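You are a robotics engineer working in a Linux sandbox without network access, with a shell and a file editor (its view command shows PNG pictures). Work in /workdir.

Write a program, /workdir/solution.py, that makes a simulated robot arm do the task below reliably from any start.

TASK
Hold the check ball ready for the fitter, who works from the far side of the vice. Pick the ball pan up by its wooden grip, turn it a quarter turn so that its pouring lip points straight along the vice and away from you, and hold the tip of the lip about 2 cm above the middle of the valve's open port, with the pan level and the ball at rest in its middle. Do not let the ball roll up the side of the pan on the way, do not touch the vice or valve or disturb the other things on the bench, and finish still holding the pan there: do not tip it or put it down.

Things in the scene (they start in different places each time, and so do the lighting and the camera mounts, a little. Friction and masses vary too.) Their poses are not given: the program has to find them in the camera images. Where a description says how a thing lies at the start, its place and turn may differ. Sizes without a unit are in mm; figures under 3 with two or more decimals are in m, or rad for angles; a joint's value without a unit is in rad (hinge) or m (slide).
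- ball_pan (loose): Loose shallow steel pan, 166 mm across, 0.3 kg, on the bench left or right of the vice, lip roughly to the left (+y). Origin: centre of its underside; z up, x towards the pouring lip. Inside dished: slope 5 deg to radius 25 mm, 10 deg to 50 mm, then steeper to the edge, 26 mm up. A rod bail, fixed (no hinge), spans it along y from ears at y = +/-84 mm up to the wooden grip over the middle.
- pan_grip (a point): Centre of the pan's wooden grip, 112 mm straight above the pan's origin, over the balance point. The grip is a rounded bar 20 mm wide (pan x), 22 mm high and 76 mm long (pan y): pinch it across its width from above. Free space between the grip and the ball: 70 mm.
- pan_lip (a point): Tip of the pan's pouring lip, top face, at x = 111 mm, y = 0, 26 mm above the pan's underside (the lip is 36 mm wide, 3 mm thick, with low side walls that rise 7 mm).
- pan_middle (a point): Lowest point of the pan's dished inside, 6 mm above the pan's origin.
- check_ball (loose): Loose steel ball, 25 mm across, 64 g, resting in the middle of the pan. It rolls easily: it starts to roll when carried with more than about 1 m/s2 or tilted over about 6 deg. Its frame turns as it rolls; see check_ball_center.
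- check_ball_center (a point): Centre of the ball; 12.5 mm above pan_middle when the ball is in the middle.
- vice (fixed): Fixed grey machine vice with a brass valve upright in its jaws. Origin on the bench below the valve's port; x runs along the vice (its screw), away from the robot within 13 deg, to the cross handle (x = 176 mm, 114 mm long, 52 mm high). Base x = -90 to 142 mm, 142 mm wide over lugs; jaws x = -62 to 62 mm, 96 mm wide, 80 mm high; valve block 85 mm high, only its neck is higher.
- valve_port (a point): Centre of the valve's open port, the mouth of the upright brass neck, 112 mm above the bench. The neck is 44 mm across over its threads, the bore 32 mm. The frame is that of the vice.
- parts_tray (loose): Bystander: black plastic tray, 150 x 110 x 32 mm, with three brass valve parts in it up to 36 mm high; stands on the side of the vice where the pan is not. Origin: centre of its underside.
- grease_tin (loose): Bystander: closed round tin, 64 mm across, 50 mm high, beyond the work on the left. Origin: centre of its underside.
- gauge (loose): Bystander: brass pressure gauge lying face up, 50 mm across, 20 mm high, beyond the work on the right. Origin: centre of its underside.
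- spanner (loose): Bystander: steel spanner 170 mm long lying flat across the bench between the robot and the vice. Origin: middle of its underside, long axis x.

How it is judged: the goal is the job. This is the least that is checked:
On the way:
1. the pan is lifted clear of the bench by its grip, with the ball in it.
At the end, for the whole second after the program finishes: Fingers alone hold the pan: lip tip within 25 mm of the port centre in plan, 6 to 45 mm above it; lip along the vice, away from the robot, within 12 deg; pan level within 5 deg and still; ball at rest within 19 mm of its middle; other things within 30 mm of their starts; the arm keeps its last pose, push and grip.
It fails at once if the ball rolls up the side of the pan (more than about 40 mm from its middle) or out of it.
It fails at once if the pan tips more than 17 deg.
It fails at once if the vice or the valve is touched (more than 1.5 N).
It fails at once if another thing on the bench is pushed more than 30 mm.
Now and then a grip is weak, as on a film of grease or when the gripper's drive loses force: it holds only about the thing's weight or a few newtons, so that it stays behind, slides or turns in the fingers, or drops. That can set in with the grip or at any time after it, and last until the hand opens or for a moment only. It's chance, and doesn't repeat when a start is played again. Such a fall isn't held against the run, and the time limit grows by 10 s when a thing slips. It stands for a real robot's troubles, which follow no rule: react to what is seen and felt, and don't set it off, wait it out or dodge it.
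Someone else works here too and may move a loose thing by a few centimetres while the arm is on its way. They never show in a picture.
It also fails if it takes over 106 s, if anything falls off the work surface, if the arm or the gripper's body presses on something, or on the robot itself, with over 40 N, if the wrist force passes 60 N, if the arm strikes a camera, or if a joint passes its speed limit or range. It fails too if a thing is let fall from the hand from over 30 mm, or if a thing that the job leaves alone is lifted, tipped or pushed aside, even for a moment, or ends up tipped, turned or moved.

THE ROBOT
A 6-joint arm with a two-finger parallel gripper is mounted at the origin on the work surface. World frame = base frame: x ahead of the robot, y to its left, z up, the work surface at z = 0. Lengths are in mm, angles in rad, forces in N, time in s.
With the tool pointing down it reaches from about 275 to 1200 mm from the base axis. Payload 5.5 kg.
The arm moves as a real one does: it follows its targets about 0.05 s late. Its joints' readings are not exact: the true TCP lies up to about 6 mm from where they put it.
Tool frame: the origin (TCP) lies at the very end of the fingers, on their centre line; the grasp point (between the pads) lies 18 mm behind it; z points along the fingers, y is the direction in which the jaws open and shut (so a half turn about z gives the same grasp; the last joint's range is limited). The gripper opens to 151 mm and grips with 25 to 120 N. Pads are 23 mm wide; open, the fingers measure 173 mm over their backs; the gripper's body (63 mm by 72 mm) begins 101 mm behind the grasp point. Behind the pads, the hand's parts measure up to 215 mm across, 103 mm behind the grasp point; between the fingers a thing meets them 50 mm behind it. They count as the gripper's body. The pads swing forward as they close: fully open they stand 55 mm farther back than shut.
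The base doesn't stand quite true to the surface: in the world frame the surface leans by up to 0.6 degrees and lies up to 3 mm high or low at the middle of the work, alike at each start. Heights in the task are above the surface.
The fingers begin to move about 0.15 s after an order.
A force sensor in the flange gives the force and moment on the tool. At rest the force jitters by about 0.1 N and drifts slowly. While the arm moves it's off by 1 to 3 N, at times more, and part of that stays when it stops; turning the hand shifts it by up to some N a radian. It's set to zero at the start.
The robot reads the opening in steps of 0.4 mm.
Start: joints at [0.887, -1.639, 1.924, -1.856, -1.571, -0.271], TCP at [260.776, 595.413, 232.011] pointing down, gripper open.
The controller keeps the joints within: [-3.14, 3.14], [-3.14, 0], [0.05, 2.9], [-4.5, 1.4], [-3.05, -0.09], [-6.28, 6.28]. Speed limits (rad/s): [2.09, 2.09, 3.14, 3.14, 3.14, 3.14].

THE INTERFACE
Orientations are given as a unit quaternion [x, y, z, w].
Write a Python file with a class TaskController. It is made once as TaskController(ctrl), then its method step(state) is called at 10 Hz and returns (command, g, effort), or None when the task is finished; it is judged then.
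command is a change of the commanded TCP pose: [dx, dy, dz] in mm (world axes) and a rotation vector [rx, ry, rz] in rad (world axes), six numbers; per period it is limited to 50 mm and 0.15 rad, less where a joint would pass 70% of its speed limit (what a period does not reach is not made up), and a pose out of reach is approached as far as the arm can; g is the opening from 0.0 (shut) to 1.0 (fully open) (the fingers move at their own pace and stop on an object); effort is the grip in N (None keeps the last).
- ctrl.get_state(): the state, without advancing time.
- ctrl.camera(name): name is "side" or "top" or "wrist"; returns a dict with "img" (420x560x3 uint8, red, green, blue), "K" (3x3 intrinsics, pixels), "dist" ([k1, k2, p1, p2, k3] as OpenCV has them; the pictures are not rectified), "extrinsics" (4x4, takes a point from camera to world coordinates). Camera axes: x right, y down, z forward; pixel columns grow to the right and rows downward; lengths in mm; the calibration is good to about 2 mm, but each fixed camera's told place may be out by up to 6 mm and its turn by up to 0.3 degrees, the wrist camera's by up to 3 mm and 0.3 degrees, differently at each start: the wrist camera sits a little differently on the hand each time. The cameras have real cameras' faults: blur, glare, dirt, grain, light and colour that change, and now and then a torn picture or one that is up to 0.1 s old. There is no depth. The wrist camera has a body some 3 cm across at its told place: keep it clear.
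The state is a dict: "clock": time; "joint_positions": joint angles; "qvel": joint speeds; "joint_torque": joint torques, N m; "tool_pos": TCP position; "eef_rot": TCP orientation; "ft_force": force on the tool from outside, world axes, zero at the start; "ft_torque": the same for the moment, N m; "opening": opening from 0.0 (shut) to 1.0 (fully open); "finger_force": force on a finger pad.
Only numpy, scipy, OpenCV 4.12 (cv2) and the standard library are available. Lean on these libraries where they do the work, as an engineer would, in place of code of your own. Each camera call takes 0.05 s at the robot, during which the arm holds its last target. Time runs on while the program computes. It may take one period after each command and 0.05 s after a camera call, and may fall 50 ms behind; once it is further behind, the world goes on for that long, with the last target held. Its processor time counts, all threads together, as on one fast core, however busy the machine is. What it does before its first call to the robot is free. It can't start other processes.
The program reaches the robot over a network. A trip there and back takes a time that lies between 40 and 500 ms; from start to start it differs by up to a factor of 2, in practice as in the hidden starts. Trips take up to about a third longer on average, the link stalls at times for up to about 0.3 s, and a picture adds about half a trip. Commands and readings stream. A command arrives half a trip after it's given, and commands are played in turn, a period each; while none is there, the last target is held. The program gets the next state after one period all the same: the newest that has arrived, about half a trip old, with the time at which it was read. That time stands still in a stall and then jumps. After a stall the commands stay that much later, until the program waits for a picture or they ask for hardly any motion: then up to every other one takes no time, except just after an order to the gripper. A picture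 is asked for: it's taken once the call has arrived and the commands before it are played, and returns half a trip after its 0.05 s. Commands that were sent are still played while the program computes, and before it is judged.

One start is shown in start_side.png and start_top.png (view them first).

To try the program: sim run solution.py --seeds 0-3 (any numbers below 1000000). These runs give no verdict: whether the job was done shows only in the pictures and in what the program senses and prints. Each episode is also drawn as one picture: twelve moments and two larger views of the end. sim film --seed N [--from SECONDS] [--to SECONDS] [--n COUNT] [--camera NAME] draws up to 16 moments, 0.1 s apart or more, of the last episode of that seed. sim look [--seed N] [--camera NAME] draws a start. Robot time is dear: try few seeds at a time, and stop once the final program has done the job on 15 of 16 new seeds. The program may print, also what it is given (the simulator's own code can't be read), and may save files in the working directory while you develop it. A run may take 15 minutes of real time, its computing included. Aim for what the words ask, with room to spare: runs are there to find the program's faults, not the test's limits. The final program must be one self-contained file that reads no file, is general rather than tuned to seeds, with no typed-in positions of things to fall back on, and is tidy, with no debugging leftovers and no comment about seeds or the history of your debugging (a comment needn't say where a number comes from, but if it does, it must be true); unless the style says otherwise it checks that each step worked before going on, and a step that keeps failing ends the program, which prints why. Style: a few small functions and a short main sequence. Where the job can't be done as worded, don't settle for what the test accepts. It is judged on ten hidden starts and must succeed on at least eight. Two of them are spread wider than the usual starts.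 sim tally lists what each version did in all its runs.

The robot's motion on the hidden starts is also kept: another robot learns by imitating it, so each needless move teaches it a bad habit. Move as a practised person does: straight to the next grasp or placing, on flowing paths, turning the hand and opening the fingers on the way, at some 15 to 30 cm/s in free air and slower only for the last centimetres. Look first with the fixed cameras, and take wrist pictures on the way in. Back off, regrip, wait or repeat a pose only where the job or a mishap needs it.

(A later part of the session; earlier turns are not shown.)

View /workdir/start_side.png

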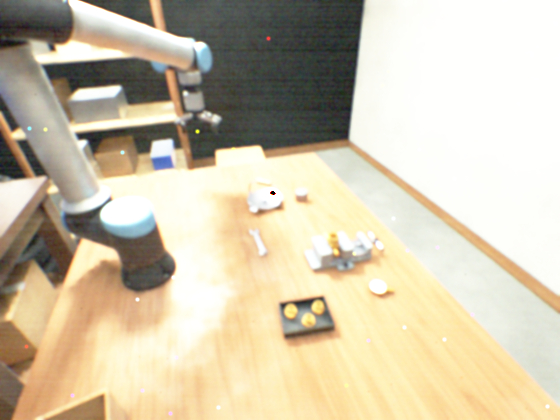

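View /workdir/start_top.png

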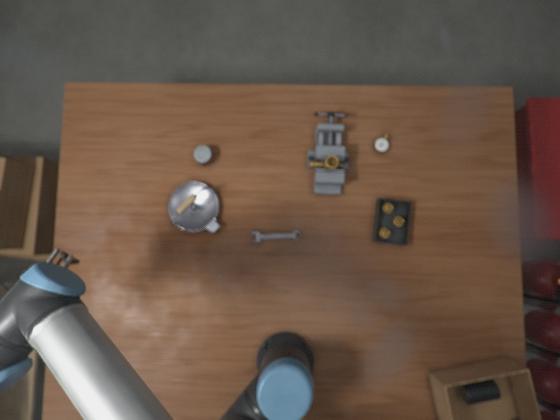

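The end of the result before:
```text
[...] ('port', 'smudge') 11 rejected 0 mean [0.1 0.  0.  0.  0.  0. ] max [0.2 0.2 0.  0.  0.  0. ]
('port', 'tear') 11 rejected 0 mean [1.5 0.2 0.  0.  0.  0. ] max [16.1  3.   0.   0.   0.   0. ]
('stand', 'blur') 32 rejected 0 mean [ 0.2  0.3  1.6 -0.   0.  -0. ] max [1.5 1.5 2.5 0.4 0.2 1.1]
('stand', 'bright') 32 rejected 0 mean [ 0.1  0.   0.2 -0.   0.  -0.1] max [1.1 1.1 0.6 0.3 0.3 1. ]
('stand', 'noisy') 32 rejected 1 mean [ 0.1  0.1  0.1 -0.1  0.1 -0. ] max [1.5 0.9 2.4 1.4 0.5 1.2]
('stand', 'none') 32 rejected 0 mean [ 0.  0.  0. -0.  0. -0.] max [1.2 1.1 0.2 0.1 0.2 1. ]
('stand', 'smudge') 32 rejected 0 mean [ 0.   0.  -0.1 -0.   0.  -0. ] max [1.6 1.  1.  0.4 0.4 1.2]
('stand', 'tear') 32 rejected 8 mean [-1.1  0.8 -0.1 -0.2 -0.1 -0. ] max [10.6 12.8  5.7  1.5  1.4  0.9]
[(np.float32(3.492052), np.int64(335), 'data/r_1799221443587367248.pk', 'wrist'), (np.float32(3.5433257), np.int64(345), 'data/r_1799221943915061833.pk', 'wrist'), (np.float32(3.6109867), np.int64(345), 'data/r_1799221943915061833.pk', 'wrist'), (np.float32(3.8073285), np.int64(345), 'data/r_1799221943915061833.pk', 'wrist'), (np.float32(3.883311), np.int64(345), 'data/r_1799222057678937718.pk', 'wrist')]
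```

```bash
cd /workdir; sim run solution.py --seeds 100-107
```

```bash
cd /workdir; cat solution.py
```

```text
seed 100: ran (20.19 s, 0.05 s of it while the program computed)
  peaks (forces smoothed over 0.04 s; joint_speed as a share of its limit): {'wrist_N': 7.63, 'joint_speed': 0.41}
  printed:
    Gripping anew: the grip gave way.
    Done: the lip is seen 0.7 mm from its place 20 mm above the port.
seed 101: ran (16.64 s)
  peaks (forces smoothed over 0.04 s; joint_speed as a share of its limit): {'wrist_N': 7.19, 'joint_speed': 0.4}
  printed:
    Done: the lip is seen 0.9 mm from its place 20 mm above the port.
seed 102: ran (16.62 s, 0.06 s of it while the program computed)
  peaks (forces smoothed over 0.04 s; joint_speed as a share of its limit): {'wrist_N': 7.0, 'joint_speed': 0.4}
  printed:
    Done: the lip is seen 0.5 mm from its place 20 mm above the port.
seed 103: ran (17.79 s)
  peaks (forces smoothed over 0.04 s; joint_speed as a share of its limit): {'wrist_N': 9.01, 'joint_speed': 0.24}
  printed:
    Done: the lip is seen 0.3 mm from its place 20 mm above the port.
seed 104: ran (14.8 s)
  peaks (forces smoothed over 0.04 s; joint_speed as a share of its limit): {'wrist_N': 7.53, 'joint_speed': 0.23}
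  printed:
    Done: the lip is seen 1.3 mm from its place 20 mm above the port.
seed 105: ran (17.13 s)
  peaks (forces smoothed over 0.04 s; joint_speed as a share of its limit): {'wrist_N': 7.52, 'joint_speed': 0.35}
  printed:
    Done: the lip is seen 2.2 mm from its place 20 mm above the port.
seed 106: ran (15.9 s, 0.06 s of it while the program computed)
  peaks (forces smoothed over 0.04 s; joint_speed as a share of its limit): {'wrist_N': 7.19, 'joint_speed': 0.51}
  printed:
    Done: the lip is seen 1.0 mm from its place 20 mm above the port.
seed 107: ran (28.48 s)
  peaks (forces smoothed over 0.04 s; joint_speed as a share of its limit): {'wrist_N': 8.44, 'joint_speed': 0.42}
  printed:
    Gripping anew: the hold is unsound (slid 5 mm, tilt 1.5 deg).
    Done: the lip is seen 1.2 mm from its place 20 mm above the port.
seed 100 drawn, picture: /workdir/pics/film_23_100.png
seed 101 drawn, picture: /workdir/pics/film_23_101.png
seed 102 drawn, picture: /workdir/pics/film_23_102.png
seed 103 drawn, picture: /workdir/pics/film_23_103.png
seed 104 drawn, picture: /workdir/pics/film_23_104.png
seed 105 drawn, picture: /workdir/pics/film_23_105.png
seed 106 drawn, picture: /workdir/pics/film_23_106.png
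seed 107 drawn, picture: /workdir/pics/film_23_107.png
8 run
```

```text
"""Pick up the ball pan by its grip and hold its lip just above the valve's port.

Lengths are in mm, angles in rad. A thing's pose is [x, y, z, yaw, pitch, roll], with the pan's
origin at its grip and the vice's at the port. The hand always points down: its pose is
[x, y, z, yaw], of the grasp point and of the direction in which the jaws open.
"""
from contextlib import suppress

import cv2
import numpy as np
from scipy.optimize import least_squares
from scipy.spatial.transform import Rotation

DT = 0.1
TRIES = 4

# The things and the hand
GRIP_HEIGHT, GRIP_LENGTH, PORT_HEIGHT = 112.0, 76.0, 112.0
LIP_TIP = np.array([111.0, 0.0, -86.0])
TCP_TO_GRASP, FULL_OPENING = 18.0, 151.0

# The moves
LIP_GAP = 20.0                       # lip tip above the port
HOVER = 65.0                         # hand above the grip for the look before the grasp
SHORT, EXTRA = 32.0, 10.0            # the look at the port is from this far back and this much higher
CLEAR = 25.0                         # room left for a pan that has slid down in the fingers
OPEN, EFFORT = 76.0, 60.0
FREE = (290.0, 1.2, 7)               # a pace: mm/s, rad/s, periods to reach that speed
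NEAR = (150.0, 0.8, 6)
CARRY = (155.0, 1.1, 10)             # about 0.3 m/s2, a third of what rolls the ball
GENTLE = (50.0, 0.4, 5)
SETTLE = 5                           # periods for the ball to come to rest

# The area searched for the pan and the vice
AREA_MIDDLE, AREA_REACH = (600.0, 0.0), (380.0, 600.0)

# How far a fit may stray from its guess, per pose number
FROM_AFAR = np.array([20, 20, 0, 0.2, 0, 0])
ON_BENCH = np.array([10, 10, 10, 0.2, 0.005, 0.005])
IN_HAND = np.array([6, 6, 8, 0.05, 0.06, 0.06])
IN_PLAN = np.array([10, 10, 0, 0, 0, 0])


class Failure(Exception):
    """The job cannot go on."""


class BadGrip(Exception):
    """The pan is not, or no longer, held as it should be."""


# ---------------------------------------------------------------- outlines

def wall(corners, low, high, steel=True, spacing=5.0):
    """Samples along an upright wall whose corners run anticlockwise round the solid.

    Each row is x, y, outward normal, lowest z, highest z, and +1 for steel or -1 for wood or brass.
    """
    rows = []
    for a, b in zip(np.array(corners[:-1], float), np.array(corners[1:], float)):
        length = np.linalg.norm(b - a)
        count = max(1, round(length / spacing))
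        dx, dy = (b - a) / length
        rows += [[*(a + (b - a) * (i + 0.5) / count), dy, -dx, low, high, 1 if steel else -1]
                 for i in range(count)]
    return np.array(rows)


def arc(radius, start, stop, step):
    angles = np.radians(np.arange(start, stop + step / 2, step))
    return radius * np.c_[np.cos(angles), np.sin(angles)]


def mirrored(*walls):
    """The walls and their mirror images in y."""
    half = np.vstack(walls)
    return np.vstack([half, half * [1, -1, 1, -1, 1, 1, 1]])


# The rim's bead shows a little wider in the pictures than the pan's nominal 166 mm.
RIM = mirrored(wall(arc(86, 18, 82, 4), -89, -86), wall(arc(86, 98, 178, 4), -89, -86))
PAN = np.vstack([RIM, mirrored(
    wall([(112, 0), (112, 16)], -89, -86), wall([(110, 19), (88, 21)], -89, -80),
    wall([(10, 0), (10, 34)], -5, 5, False), wall([(-10, 34), (-10, 0)], -5, 5, False),
    wall([(8, 38), (-8, 38)], -8, 8, False, 2.0))])
NECK = mirrored(wall(arc(22, 0, 80, 8), -10, 0, False))
VICE = np.vstack([NECK, mirrored(
    wall([(142, 0), (142, 42)], -112, -42), wall([(140, 43), (66, 43)], -112, -85),
    wall([(-26, 48), (-62, 48)], -90, -32), wall([(-66, 43), (-90, 43), (-90, 0)], -112, -90))])


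# ---------------------------------------------------------------- vision

def rotation(pose):
    return Rotation.from_euler("ZYX", pose[3:]).as_matrix()


class View:
    """A picture as log(blue / red): high on steel, low on wood and brass, in light or shade."""

    def __init__(self, shot):
        img = cv2.GaussianBlur(shot["img"].astype(np.float32), (0, 0), 1.0) + 8
        ratio = np.log(img[..., 2] / img[..., 0])
        self.steel = np.maximum(ratio, np.percentile(ratio[::4, ::4], 10))
        K = np.asarray(shot["K"])
        maps = cv2.initUndistortRectifyMap(K, np.asarray(shot["dist"]), None, K,
                                           self.steel.shape[::-1], cv2.CV_32FC1)
        self.steel = self.sample(*maps)
        self.eye = np.asarray(shot["extrinsics"])[:3, 3]
        self.matrix = K @ np.linalg.inv(shot["extrinsics"])[:3]

    def sample(self, u, v):
        return cv2.remap(self.steel, u.astype(np.float32), v.astype(np.float32), cv2.INTER_LINEAR,
                         borderMode=cv2.BORDER_REPLICATE)

    def project(self, points):
        h = points @ self.matrix[:, :3].T + self.matrix[:, 3]
        return h[..., :2] / h[..., 2:]

    def silhouette(self, model, pose):
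        """The model's outline from here, in its own frame: points, and normals towards the steel."""
        eye = (self.eye - pose[:3]) @ rotation(pose)
        facing = np.sum((eye[:2] - model[:, :2]) * model[:, 2:4], axis=1) > 0
        points = np.c_[model[:, :2], np.where(facing, model[:, 4], model[:, 5])]
        return points, np.c_[-model[:, 2:4] * model[:, 6:], np.zeros(len(model))]


def search(view, model, guess, reach, yaws, cell=4.0):
    """The level pose within reach of the guess whose outline best matches a plan view."""
    z = guess[2] + np.median(model[:, 5])
    half = int(1.3 * np.hypot(model[:, 0], model[:, 1]).max() / cell) + 2
    nx, ny = (np.broadcast_to(reach, 2) / cell).astype(int)
    x, y = np.mgrid[-nx - half:nx + half + 1, -ny - half:ny + half + 1] * cell
    pixels = view.project(np.dstack([x + guess[0], y + guess[1], np.full_like(x, z)]))
    plan = cv2.GaussianBlur(view.sample(pixels[..., 0], pixels[..., 1]), (0, 0), 1.0)
    slope = np.dstack(np.gradient(plan))
    slope /= np.sqrt(np.sum(slope ** 2, axis=2, keepdims=True) + 0.1 ** 2)
    found = []
    for yaw in yaws:
        pose = np.r_[guess[:3], yaw, 0, 0]
        points, normals = (a @ rotation(pose).T for a in view.silhouette(model, pose))
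        rays = points + pose[:3] - view.eye
        offsets = (view.eye + rays * (z - view.eye[2]) / rays[:, 2:] - pose[:3])[:, :2]
        cells = np.clip(np.round(offsets / cell).astype(int) + half, 0, 2 * half)
        template = np.zeros((2 * half + 1, 2 * half + 1, 2), np.float32)
        np.add.at(template, tuple(cells.T), normals[:, :2])
        _, score, _, (j, i) = cv2.minMaxLoc(cv2.matchTemplate(slope, template, cv2.TM_CCORR))
        found.append((score, pose + [(i - nx) * cell, (j - ny) * cell, 0, 0, 0, 0]))
    return max(found, key=lambda f: f[0])[1]


def find_edges(view, model, pose, reach):
    """For each outline point: the best edge within reach pixels, its direction and its contrast."""
    points, normals = view.silhouette(model, pose)
    R = rotation(pose)
    world, normals = points @ R.T + pose[:3], normals @ R.T
    pixels = view.project(world)
    along = view.project(world + np.cross(normals, R[:, 2])) - pixels
    across = along[:, ::-1] * [1, -1] / np.linalg.norm(along, axis=1, keepdims=True)
    steps = np.arange(-reach - 1.5, reach + 1.6, 0.25)
    line = pixels[:, None] + steps[:, None] * across[:, None]
    profile = view.sample(line[..., 0], line[..., 1])
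    rise = profile[:, 12:] - profile[:, :-12]
    edges = pixels + steps[6:-6][rise.argmax(axis=1), None] * across
    return points, edges, across, rise.max(axis=1)


def fit(view, model, guess, slack, reaches=(6, 4, 3)):
    """Pull the outline onto the edges; slack is how far each pose number is free to stray.

    Returns the pose and the share of the outline that lies on an edge.
    """
    stray = np.zeros(6)
    for reach in reaches:
        points, edges, across, contrast = find_edges(view, model, guess + slack * stray, reach)
        weight = np.clip(contrast / max(np.percentile(contrast, 70), 0.05), 0, 1)

        def misfit(stray):
            pose = guess + slack * stray
            return np.sum((view.project(points @ rotation(pose).T + pose[:3]) - edges) * across, axis=1)

        soft = reach / 3
        stray = least_squares(lambda s: np.r_[weight * soft * np.arctan(misfit(s) / soft), s], stray,
                              method="lm", ftol=1e-3, max_nfev=80).x
    return guess + slack * stray, np.mean((np.abs(misfit(stray)) < 1.5) & (contrast > 0.04))


def see_pan(view, guess, reach, slack):
    """Find the standing pan: its place from the rim, then its turn from the lip and the grip."""
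    pose = search(view, RIM, guess, reach, [0.0])
    pose = search(view, PAN, pose, 8, np.radians(np.arange(0, 360, 8)))
    pose, share = fit(view, PAN, pose, slack)
    return pose if share > 0.55 else None


def see_bench(view):
    """The pan and the vice, wherever they stand in the arm's reach ahead."""
    pan = see_pan(view, np.r_[AREA_MIDDLE, GRIP_HEIGHT], AREA_REACH, FROM_AFAR)
    vice = search(view, VICE, np.r_[AREA_MIDDLE, PORT_HEIGHT], AREA_REACH, np.radians(np.arange(-24, 25, 8)))
    vice = search(view, VICE, vice, 16, vice[3] + np.radians(np.arange(-8, 9, 2)))
    vice, share = fit(view, VICE, vice, FROM_AFAR)
    return (pan, vice) if pan is not None and share > 0.55 else None


def see_held_pan(view, guess):
    pose, share = fit(view, PAN, guess, IN_HAND, (14, 8, 4, 3))
    return pose if share > 0.35 else None


def see_pan_and_port(view, pan, vice):
    pan = see_held_pan(view, pan)
    if pan is None:
        return None
    port, share = fit(view, NECK, search(view, NECK, vice, 22, [vice[3]], 1.5), IN_PLAN, (3, 3))
    if share < 0.6:
        print("The port is unclear in the wrist picture: going by the top camera's view of it.")
        return pan, vice
    return pan, port


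def look(ctrl, camera, what, see, *args):
    """Take pictures until see(view, *args) finds what it looks for."""
    for _ in range(TRIES):
        found = see(View(ctrl.camera(camera)), *args)
        if found is not None:
            return found
    raise Failure(f"the {camera} camera does not show {what}")


# ---------------------------------------------------------------- motion

def wrap(angle, period=2 * np.pi):
    return (angle + period / 2) % period - period / 2


def turned(vector, yaw):
    return Rotation.from_euler("z", yaw).apply(vector)


def line(change, pace):
    """A straight move cut into one step per period, speeding up and slowing down smoothly."""
    speed, turn_rate, ramp = pace
    cruise = max(np.linalg.norm(change[:3]) / speed, abs(change[3]) / turn_rate, 1e-6) / DT
    if cruise < ramp:
        cruise = ramp = np.sqrt(cruise * ramp)
    rates = np.convolve(np.ones(int(np.ceil(cruise))), np.hanning(round(ramp) + 3)[1:-1])
    return np.outer(rates / rates.sum(), change)


def curve(change, pace):
    """A move that sets off straight up if it rises, and arrives straight down if it sinks."""
    upright, across = line(change * [0, 0, 1, 0], pace), line(change * [1, 1, 0, 1], pace)
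    delay = len(upright) // 2
    steps = np.zeros((max(len(upright), delay + len(across)), 4))
    steps[:len(upright)] += upright
    steps[delay:delay + len(across)] += across
    return steps if change[2] > 0 else steps[::-1]


class Arm:
    """The commanded hand. Methods that take time are generators of one command per period."""

    def __init__(self, ctrl):
        self.ctrl, self.state = ctrl, ctrl.get_state()
        jaws = Rotation.from_quat(self.state["eef_rot"]).apply([0, 1, 0])
        self.pose = np.r_[self.state["tool_pos"] + np.array([0, 0, TCP_TO_GRASP]), np.arctan2(jaws[1], jaws[0])]
        self.opening = OPEN
        self.load = None             # the held pan's pose relative to the hand
        self.last_held = None        # where the pan was last seen or felt in the fingers

    def feel(self, state):
        self.state = state
        if self.has_grip():
            self.last_held = state["tool_pos"]

    def command(self, step=(0.0, 0.0, 0.0, 0.0)):
        self.pose = self.pose + step
        return [*step[:3], 0.0, 0.0, step[3]], self.opening / FULL_OPENING, EFFORT

    def gap(self):
        return self.state["opening"] * FULL_OPENING

    def has_grip(self):
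        return 12 < self.gap() < 26

    def is_firm(self):
        return self.has_grip() and self.state["finger_force"] > EFFORT / 2

    def move(self, goal, pace, path=line, sound=None):
        """Go to the goal; brake and raise BadGrip if sound() stays false on the way."""
        doubt = 0
        for step in path(goal - self.pose, pace):
            yield self.command(step)
            doubt = 0 if sound is None or sound() else doubt + 1
            if doubt > 1:
                for share in np.linspace(1, 0, 7)[1:-1]:
                    yield self.command(share * step)
                raise BadGrip("the grip gave way")

    def fingers(self, opening, done):
        """Order an opening and hold still until done(); tells whether that came about."""
        self.opening = opening
        for _ in range(25):
            yield self.command()
            if done():
                return True
        return False

    def note_load(self, pan):
        self.last_held = pan[:3]
        self.load = np.r_[turned(pan[:3] - self.pose[:3], -self.pose[3]), pan[3] - self.pose[3], pan[4:]]

    def held_pan(self):
        """Where the pan should be now."""
        return np.r_[self.pose[:3] + turned(self.load[:3], self.pose[3]), self.pose[3] + self.load[3], self.load[4:]]

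    def pose_for(self, point, place, yaw):
        """The hand pose that brings a point of the held pan to a place, with the pan at this yaw."""
        hand_yaw = self.pose[3] + wrap(yaw - self.load[3] - self.pose[3])
        return np.r_[place - turned(self.load[:3] + rotation(self.load) @ point, hand_yaw), hand_yaw]

    def pose_on(self, pan):
        """The hand pose that pinches the grip, the nearer of the two ways round."""
        return np.r_[pan[:3], self.pose[3] + wrap(pan[3] - self.pose[3], np.pi)]


# ---------------------------------------------------------------- the job

def straddle(arm, pan):
    """Bring the open fingers round the grip, following the pan if it has moved. Returns its pose."""
    for _ in range(2 * TRIES):
        pan = look(arm.ctrl, "wrist", "the pan standing on the bench", see_pan, pan, 110, ON_BENCH)
        goal = arm.pose_on(pan)
        aside = np.linalg.norm((goal - arm.pose) * [1, 1, 0, GRIP_LENGTH / 2])
        above = arm.pose[2] - goal[2]
        if aside < 15 and abs(above) < 15:
            if max(aside, abs(above)) > 4:
                yield from arm.move(goal, NEAR)
            return pan
        if aside >= 15 and above < HOVER / 2:
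            goal[2] += HOVER
        yield from arm.move(goal, NEAR, curve)
    raise Failure("the pan does not stay where it was seen")


def pinch(arm, pan):
    arm.note_load(pan)
    if not (yield from arm.fingers(0.0, arm.is_firm)):
        raise BadGrip("the fingers got no firm hold")


def check_hold(arm, pan):
    """Check by sight and feel that the pan hangs as before, and note just how it hangs."""
    slide, tilt = arm.held_pan()[2] - pan[2], np.degrees(np.hypot(*pan[4:]))
    arm.note_load(pan)
    if slide > 5 or tilt > 3 or not arm.is_firm():
        raise BadGrip(f"the hold is unsound (slid {slide:.0f} mm, tilt {tilt:.1f} deg)")


def look_at_load(arm, see, *args):
    """A wrist look that expects the pan in the hand."""
    for _ in range(TRIES):
        view = View(arm.ctrl.camera("wrist"))
        arm.feel(arm.ctrl.get_state())
        if not arm.has_grip():
            raise BadGrip("the pan has left the hand")
        found = see(view, arm.held_pan(), *args)
        if found is not None:
            return found
    raise BadGrip("the wrist camera does not show the pan in the hand")


def short_of_port(arm, vice):
    """The hand pose with the lip in line with the vice, but the port still in view."""
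    return arm.pose_for(LIP_TIP, vice[:3] + turned([-SHORT, 0, LIP_GAP + EXTRA], vice[3]), vice[3])


def present(arm, vice):
    """Carry the pan to just short of the port, look at both, and bring the lip over the port."""
    yield from arm.move(short_of_port(arm, vice), CARRY, curve, arm.is_firm)
    pan, port = look_at_load(arm, see_pan_and_port, vice)
    check_hold(arm, pan)
    target = port[:3] + [0, 0, LIP_GAP]
    for _ in range(TRIES):
        yield from arm.move(arm.pose_for(LIP_TIP, target, port[3]), GENTLE, line, arm.is_firm)
        for _ in range(SETTLE):
            yield arm.command()
        pan = look_at_load(arm, see_held_pan)
        check_hold(arm, pan)
        miss = np.linalg.norm(pan[:3] + rotation(pan) @ LIP_TIP - target)
        if miss < 6:
            return miss
    raise Failure("the lip does not come to rest over the port")


def put_back(arm, stand, vice):
    """Stand the held pan where it was picked up, allowing for how it now hangs."""
    grip = np.zeros(3)
    if np.linalg.norm(arm.pose[:2] - vice[:2]) < LIP_TIP[0] + SHORT / 2:
        yield from arm.move(short_of_port(arm, vice), CARRY, line, arm.has_grip)
    above = arm.pose_for(grip, stand[:3] + [0, 0, CLEAR], stand[3])
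    yield from arm.move(np.r_[above[:2], min(above[2], arm.pose[2]), above[3]], CARRY, curve, arm.has_grip)
    arm.note_load(look_at_load(arm, see_held_pan))
    yield from arm.move(arm.pose_for(grip, stand[:3] + [0, 0, 2], stand[3]), GENTLE)


def recover(arm, pan, vice):
    """Get the pan standing and the open hand at it or above it. Returns where the pan should be."""
    if arm.has_grip() and arm.pose[2] > pan[2] + 5:
        with suppress(BadGrip):
            yield from put_back(arm, pan, vice)
    if not arm.has_grip():
        pan = np.r_[arm.last_held[:2], pan[2:]]
        arm.opening = OPEN
        yield from arm.move(np.r_[pan[:2], max(arm.pose[2], pan[2] + HOVER), arm.pose[3]], NEAR, curve)
    if not (yield from arm.fingers(OPEN, lambda: arm.gap() > OPEN - 5)):
        raise Failure("the fingers do not open")
    return pan


def job(arm):
    pan, vice = look(arm.ctrl, "top", "the pan and the vice", see_bench)
    yield from arm.move(arm.pose_on(pan) + [0, 0, HOVER, 0], FREE)
    for _ in range(TRIES):
        pan = yield from straddle(arm, pan)
        vice[2] = pan[2] - GRIP_HEIGHT + PORT_HEIGHT    # the pan shows how high the bench lies
        try:
            yield from pinch(arm, pan)
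            miss = yield from present(arm, vice)
            print(f"Done: the lip is seen {miss:.1f} mm from its place {LIP_GAP:.0f} mm above the port.")
            return
        except BadGrip as reason:
            print(f"Gripping anew: {reason}.")
            pan = yield from recover(arm, pan, vice)
    raise Failure("the grip keeps failing")


class TaskController:
    def __init__(self, ctrl):
        self.arm = Arm(ctrl)
        self.job = job(self.arm)

    def step(self, state):
        self.arm.feel(state)
        try:
            return next(self.job, None)
        except Failure as reason:
            print(f"Stopped: {reason}.")
            return None
```

```bash
cd /workdir; python3 -c "
import cv2,numpy as np
ims=[cv2.imread(f'pics/film_23_{i}.png')[675:] for i in range(100,108)]
cv2.imwrite('m.png',cv2.resize(np.vstack([np.hstack(ims[i*2:i*2+2]) for i in range(4)]),None,fx=.85,fy=.85,interpolation=cv2.INTER_AREA))"
cp $(sim film --seed 107 --from 6 --to 15 --n 16 --camera wrist | awk '{print $2}') m2.png
cat solution.py hook.py > dev.py; sim run dev.py --seeds 107-107
```

View /workdir/m.png

View /workdir/m2.png

```text
seed 107: ran (16.28 s, 0.07 s of it while the program computed)
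  peaks (forces smoothed over 0.04 s; joint_speed as a share of its limit): {'wrist_N': 8.36, 'joint_speed': 0.42}
  printed:
      t=0.0 pan [ 397.7 -229.9  112.   282.5    0.     0. ] d=[-2.3 -1.9  0. ] q=0.97
      t=0.0 vice [610.3 -84.7 112.    5.6   0.    0. ] d=[-1.7 -0.7  0. ] q=0.92
      t=4.2 pan [ 401.  -222.6  113.9  283.5   -0.2    0.1] d=[ 3.3 -0.7  1.9] q=0.85
      t=6.2 pan [ 400.9 -222.8  113.2  283.4   -0.3    0. ] d=[-0.1 -0.2 -0.7] q=0.71
      t=11.2 pan [ 465.7 -101.6  227.7  365.4   -0.8    1.4] d=[-1.8 -2.7 -1. ] q=0.53
      t=11.2 port [615.3 -74.  113.2   5.6   0.    0. ] d=[0.5 0.2 0. ] q=0.95
      t=14.0 pan [504.  -87.1 217.4 366.1  -0.6   1.3] d=[ 0.2  0.  -0.2] q=0.61
    Done: the lip is seen 1.0 mm from its place 20 mm above the port.
    /workdir/data/r_1799222628334994164.pk
seed 107 drawn, picture: /workdir/pics/film_24_107.png
1 run
```

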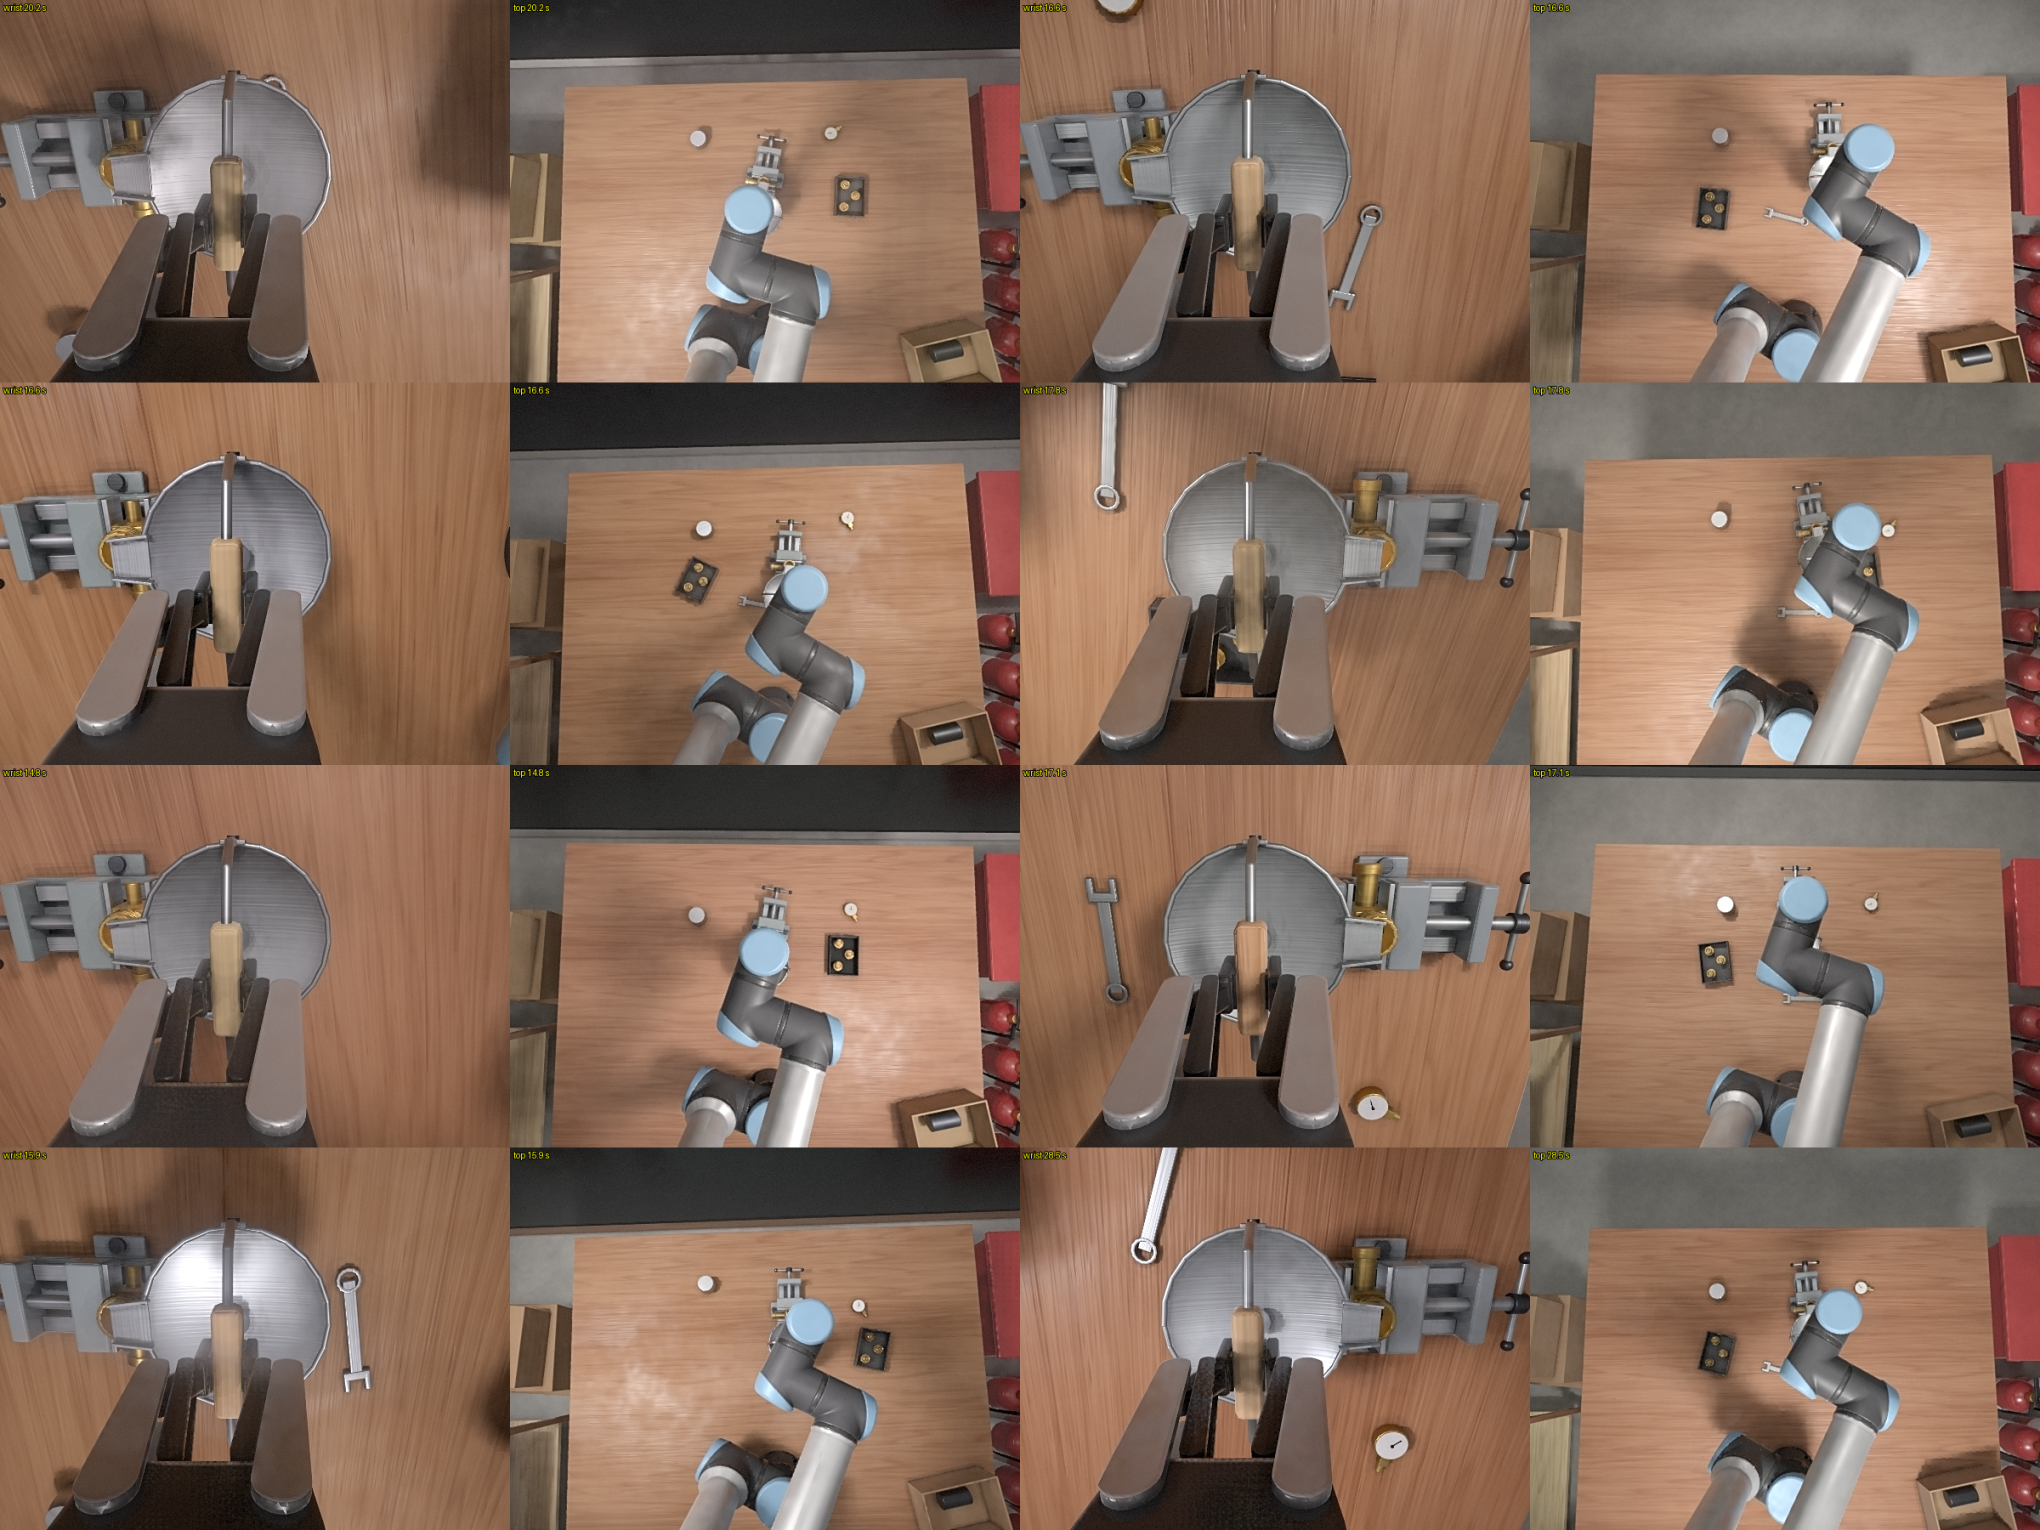

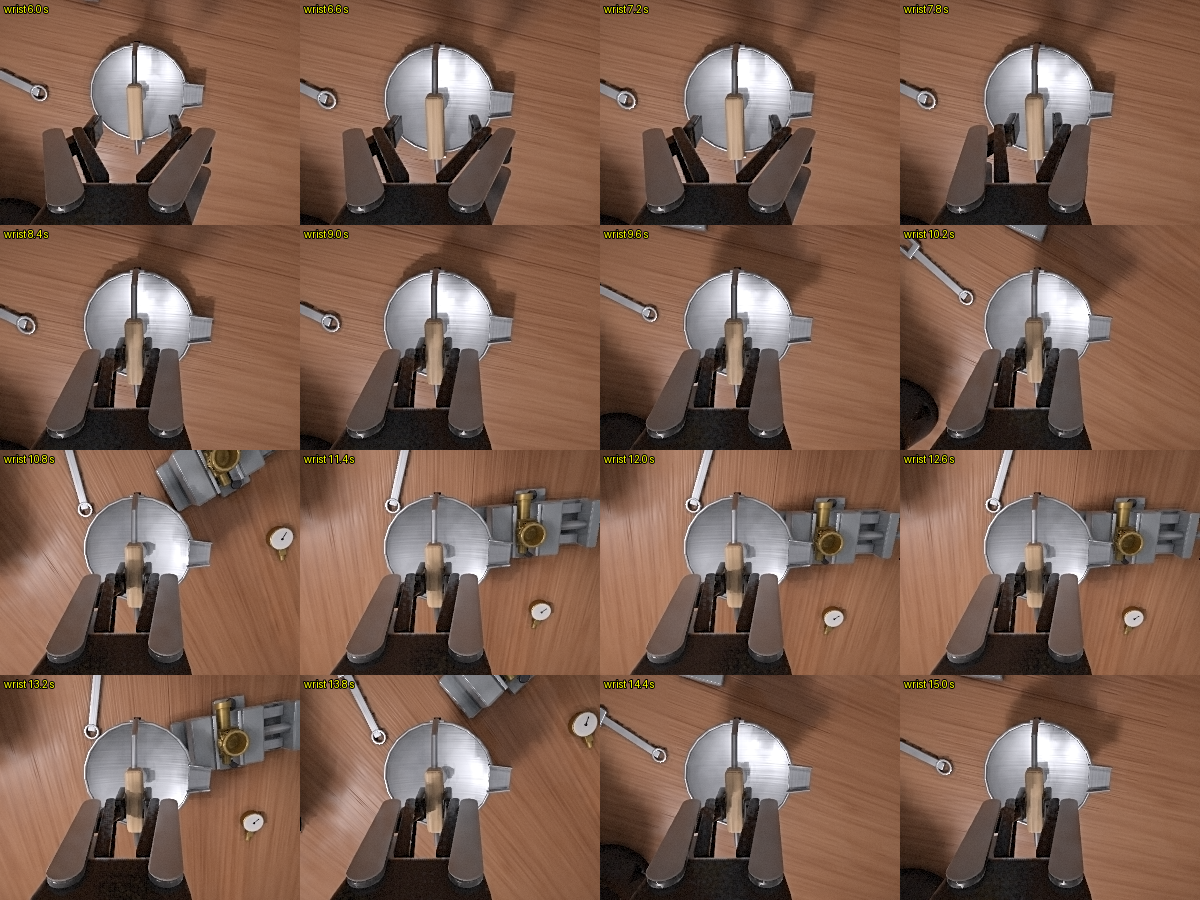

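```bash
cd /workdir; sim run solution.py --seeds 108-115
```

```bash
cd /workdir; cat > tri.py <<'E'
import pickle,glob,numpy as np
from solution import *
for k in (0,1):
    log,pics=pickle.load(open(f'data/q_{k}.pk','rb'))
    pan,vice=see_bench(View(pics[0])); pan=see_pan(View(pics[3]),pan,60,ON_BENCH)
    A=[];b=[]
    for i in (1,6):
        v=View(pics[i]); p,q=fit(v,NECK,search(v,NECK,vice,22,[vice[3]],1.5),IN_PLAN,(3,3))
        d=p[:3]-v.eye; d/=np.linalg.norm(d); M=np.eye(3)-np.outer(d,d); A.append(M); b.append(M@v.eye); print(p[:3].round(1),q)
    print('triangulated',np.linalg.lstsq(np.vstack(A),np.hstack(b),rcond=None)[0].round(1),'assumed z',pan[2].round(1))
E
python3 tri.py
```

```text
seed 108: ran (15.97 s)
  peaks (forces smoothed over 0.04 s; joint_speed as a share of its limit): {'wrist_N': 7.08, 'joint_speed': 0.45}
  printed:
    Done: the lip is seen 0.4 mm from its place 20 mm above the port.
seed 109: ran (13.81 s, 0.05 s of it while the program computed)
  peaks (forces smoothed over 0.04 s; joint_speed as a share of its limit): {'wrist_N': 10.86, 'joint_speed': 0.31}
  printed:
    Done: the lip is seen 0.7 mm from its place 20 mm above the port.
seed 110: ran (14.02 s, 0.07 s of it while the program computed)
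  peaks (forces smoothed over 0.04 s; joint_speed as a share of its limit): {'wrist_N': 8.03, 'joint_speed': 0.48}
  printed:
    Done: the lip is seen 0.9 mm from its place 20 mm above the port.
seed 111: ran (13.75 s, 0.08 s of it while the program computed)
  peaks (forces smoothed over 0.04 s; joint_speed as a share of its limit): {'wrist_N': 8.8, 'joint_speed': 0.3}
  printed:
    Done: the lip is seen 3.2 mm from its place 20 mm above the port.
seed 112: ran (12.24 s)
  peaks (forces smoothed over 0.04 s; joint_speed as a share of its limit): {'wrist_N': 6.67, 'joint_speed': 0.34}
  printed:
    Done: the lip is seen 3.7 mm from its place 20 mm above the port.
seed 113: ran (15.92 s, 0.06 s of it while the program computed)
  peaks (forces smoothed over 0.04 s; joint_speed as a share of its limit): {'wrist_N': 8.53, 'joint_speed': 0.33}
  printed:
    Done: the lip is seen 0.9 mm from its place 20 mm above the port.
seed 114: ran (16.22 s)
  peaks (forces smoothed over 0.04 s; joint_speed as a share of its limit): {'wrist_N': 7.36, 'joint_speed': 0.26}
  printed:
    Done: the lip is seen 2.0 mm from its place 20 mm above the port.
seed 115: ran (17.22 s, 0.06 s of it while the program computed)
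  peaks (forces smoothed over 0.04 s; joint_speed as a share of its limit): {'wrist_N': 7.59, 'joint_speed': 0.52}
  printed:
    The port is unclear in the wrist picture: going by the top camera's view of it.
    Done: the lip is seen 0.3 mm from its place 20 mm above the port.
seed 108 drawn, picture: /workdir/pics/film_32_108.png
seed 109 drawn, picture: /workdir/pics/film_32_109.png
seed 110 drawn, picture: /workdir/pics/film_32_110.png
seed 111 drawn, picture: /workdir/pics/film_32_111.png
seed 112 drawn, picture: /workdir/pics/film_32_112.png
seed 113 drawn, picture: /workdir/pics/film_32_113.png
seed 114 drawn, picture: /workdir/pics/film_32_114.png
seed 115 drawn, picture: /workdir/pics/film_32_115.png
8 run
```

```text
[648.5 -70.4 112. ] 0.45
[649.  -76.5 112. ] 0.9
triangulated [648.6 -73.8 111.3] assumed z 115.2
[509.5  77.7 112. ] 0.6
[515.1  82.2 112. ] 1.0
triangulated [510.7  80.  119.1] assumed z 114.5
```

```bash
cd /workdir; python3 -c "
import cv2,numpy as np
ims=[cv2.imread(f'pics/film_32_{i}.png')[675:] for i in range(108,116)]
cv2.imwrite('m.png',cv2.resize(np.vstack([np.hstack(ims[i*2:i*2+2]) for i in range(4)]),None,fx=.85,fy=.85,interpolation=cv2.INTER_AREA))"
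cp $(sim film --seed 100 --from 3 --to 12 --n 16 --camera wrist | awk '{print $2}') m2.png; sim tally
```

View /workdir/m.png

View /workdir/m2.png

```text
version 1, probe.py: 1 runs, on seeds 0; peak wrist force 0 N, highest fall 0 mm, largest shift of a thing to be left alone 0 mm
version 2, probe2.py: 2 runs, on seeds 0-1; peak wrist force 8 N, highest fall 0 mm, largest shift of a thing to be left alone 0 mm
version 3, dev.py: 4 runs, on seeds 2-5; peak wrist force 8 N, highest fall 0 mm, largest shift of a thing to be left alone 0 mm
version 4, dev.py: 2 runs, on seeds 14; peak wrist force 8 N, highest fall 0 mm, largest shift of a thing to be left alone 0 mm
version 5, dev_6.py: 1 runs, on seeds 6; peak wrist force 9 N, highest fall 0 mm, largest shift of a thing to be left alone 0 mm
version 6, dev_7.py: 1 runs, on seeds 7; peak wrist force 10 N, highest fall 72 mm, largest shift of a thing to be left alone 0 mm
version 7, dev_8.py: 1 runs, on seeds 8; peak wrist force 10 N, highest fall 1 mm, largest shift of a thing to be left alone 0 mm
version 8, dev_8.py: 1 runs, on seeds 8; peak wrist force 8 N, highest fall 38 mm, largest shift of a thing to be left alone 0 mm
version 9, dev_6.py: 1 runs, on seeds 6; peak wrist force 9 N, highest fall 72 mm, largest shift of a thing to be left alone 47 mm
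version 10, dev_9.py: 1 runs, on seeds 9; peak wrist force 10 N, highest fall 1 mm, largest shift of a thing to be left alone 0 mm
version 11, solution.py as it stands: 16 runs, on seeds 100-115; peak wrist force 11 N, highest fall 1 mm, largest shift of a thing to be left alone 0 mm
version 12, dev.py: 1 runs, on seeds 107; peak wrist force 8 N, highest fall 0 mm, largest shift of a thing to be left alone 0 mm
```

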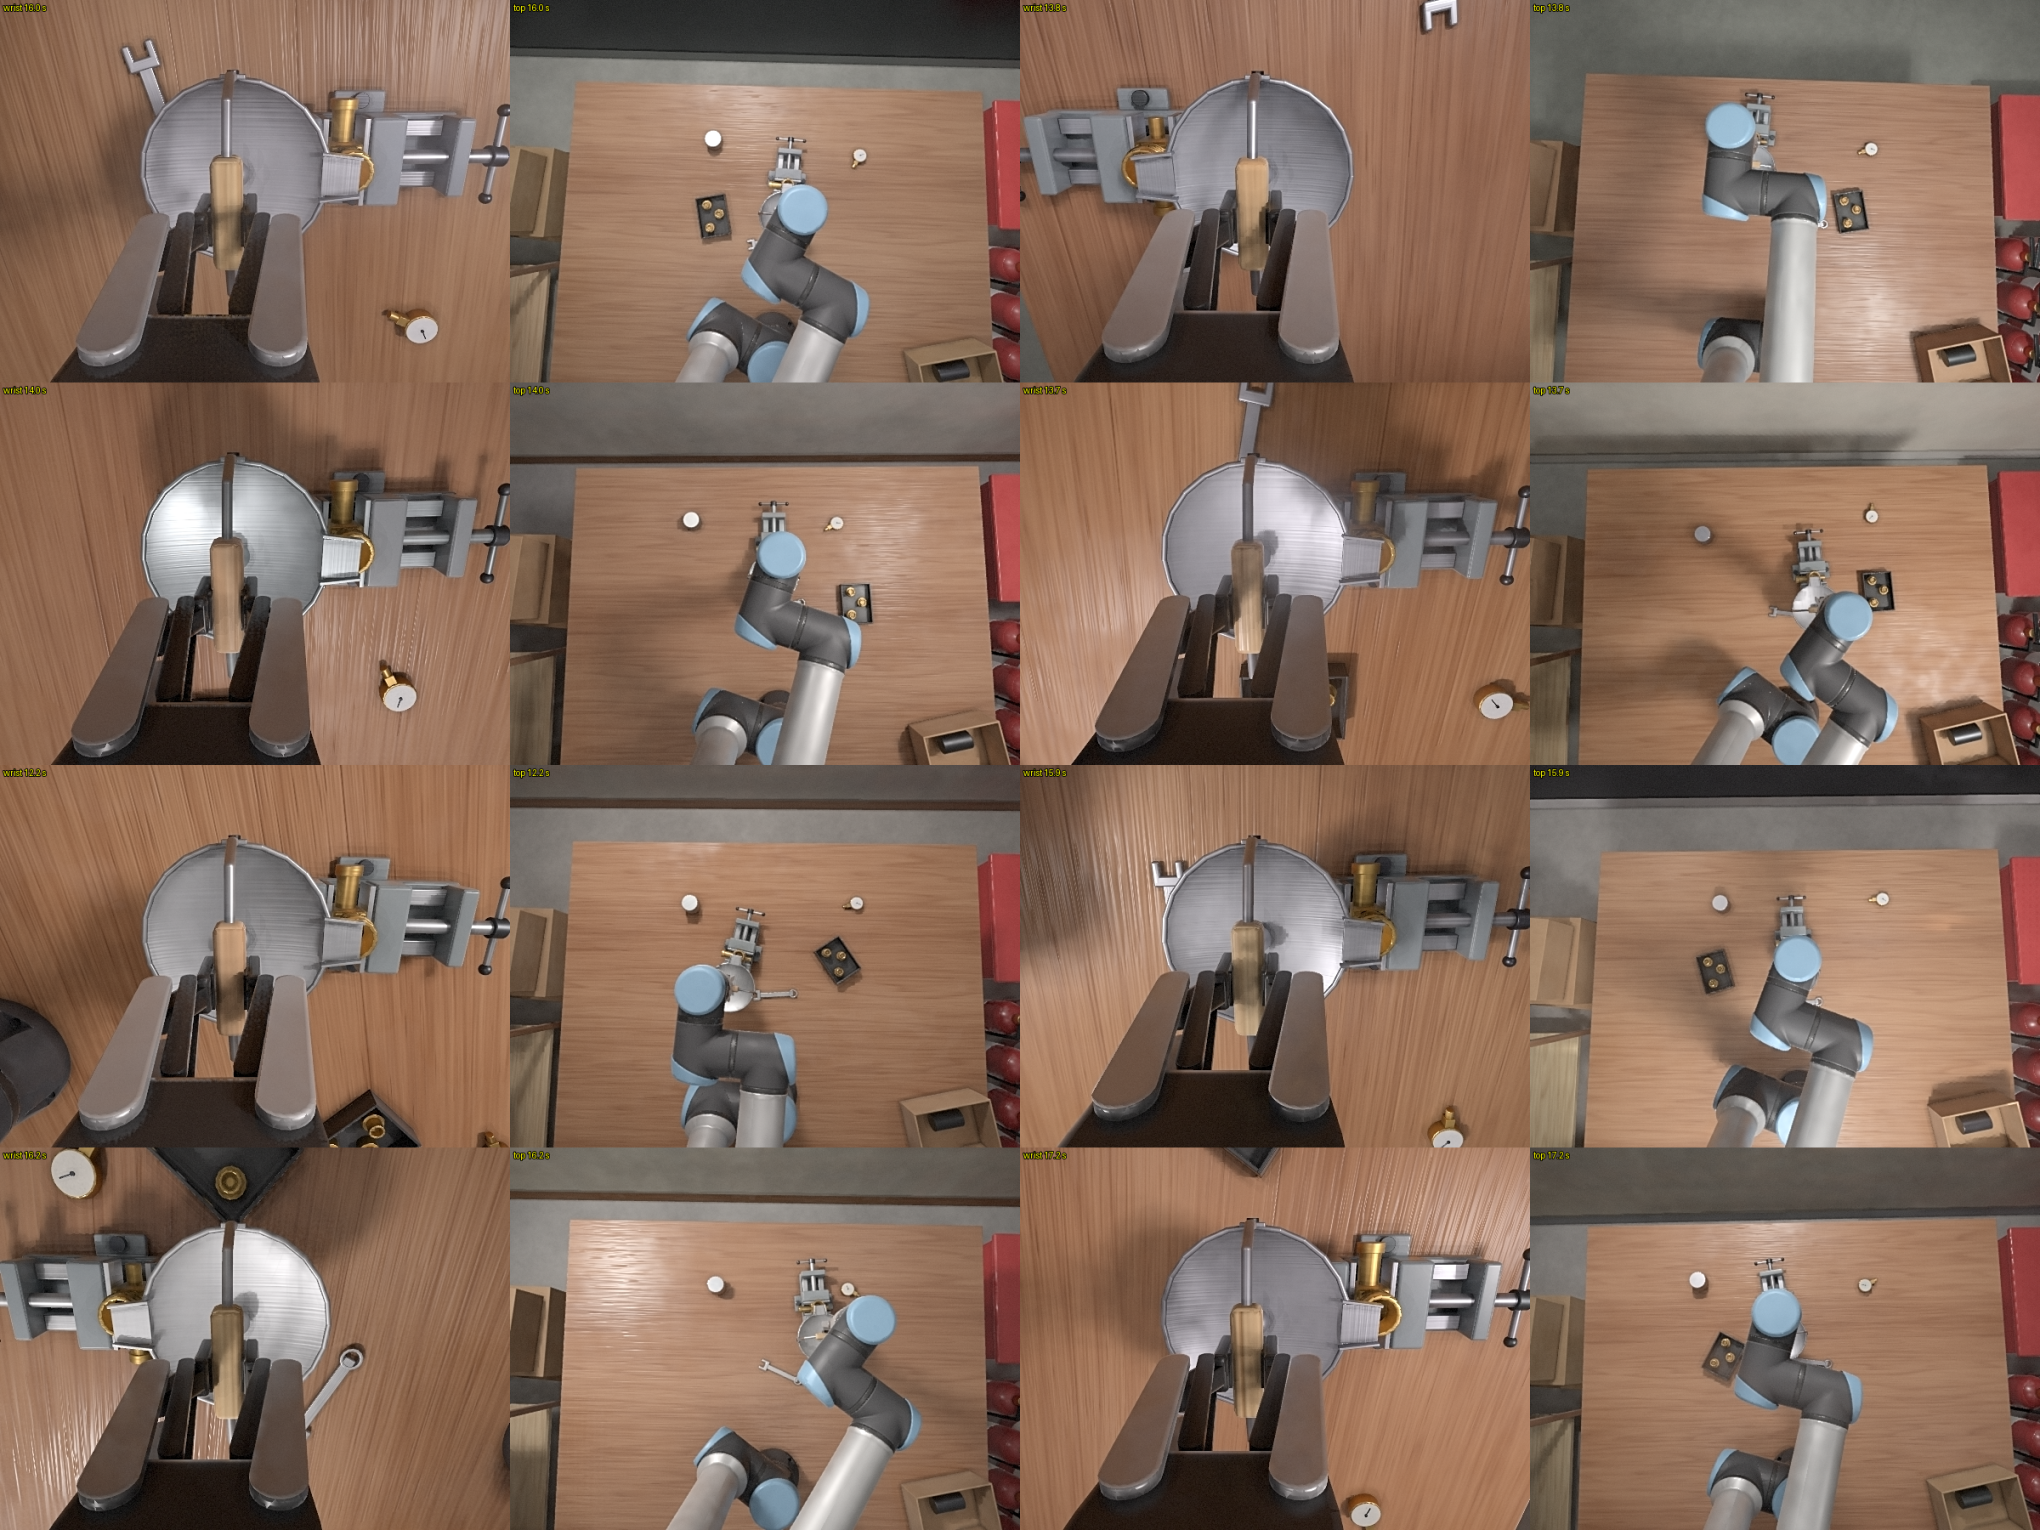

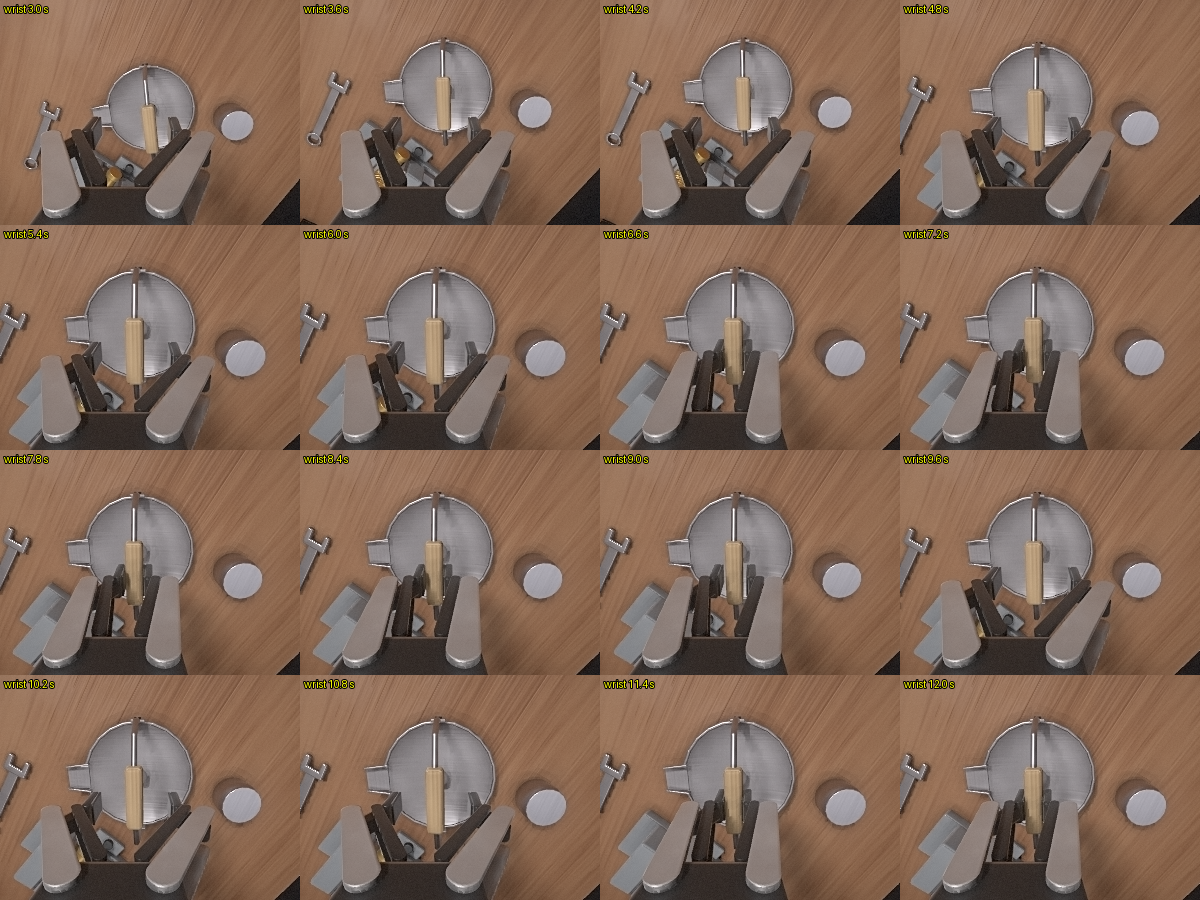

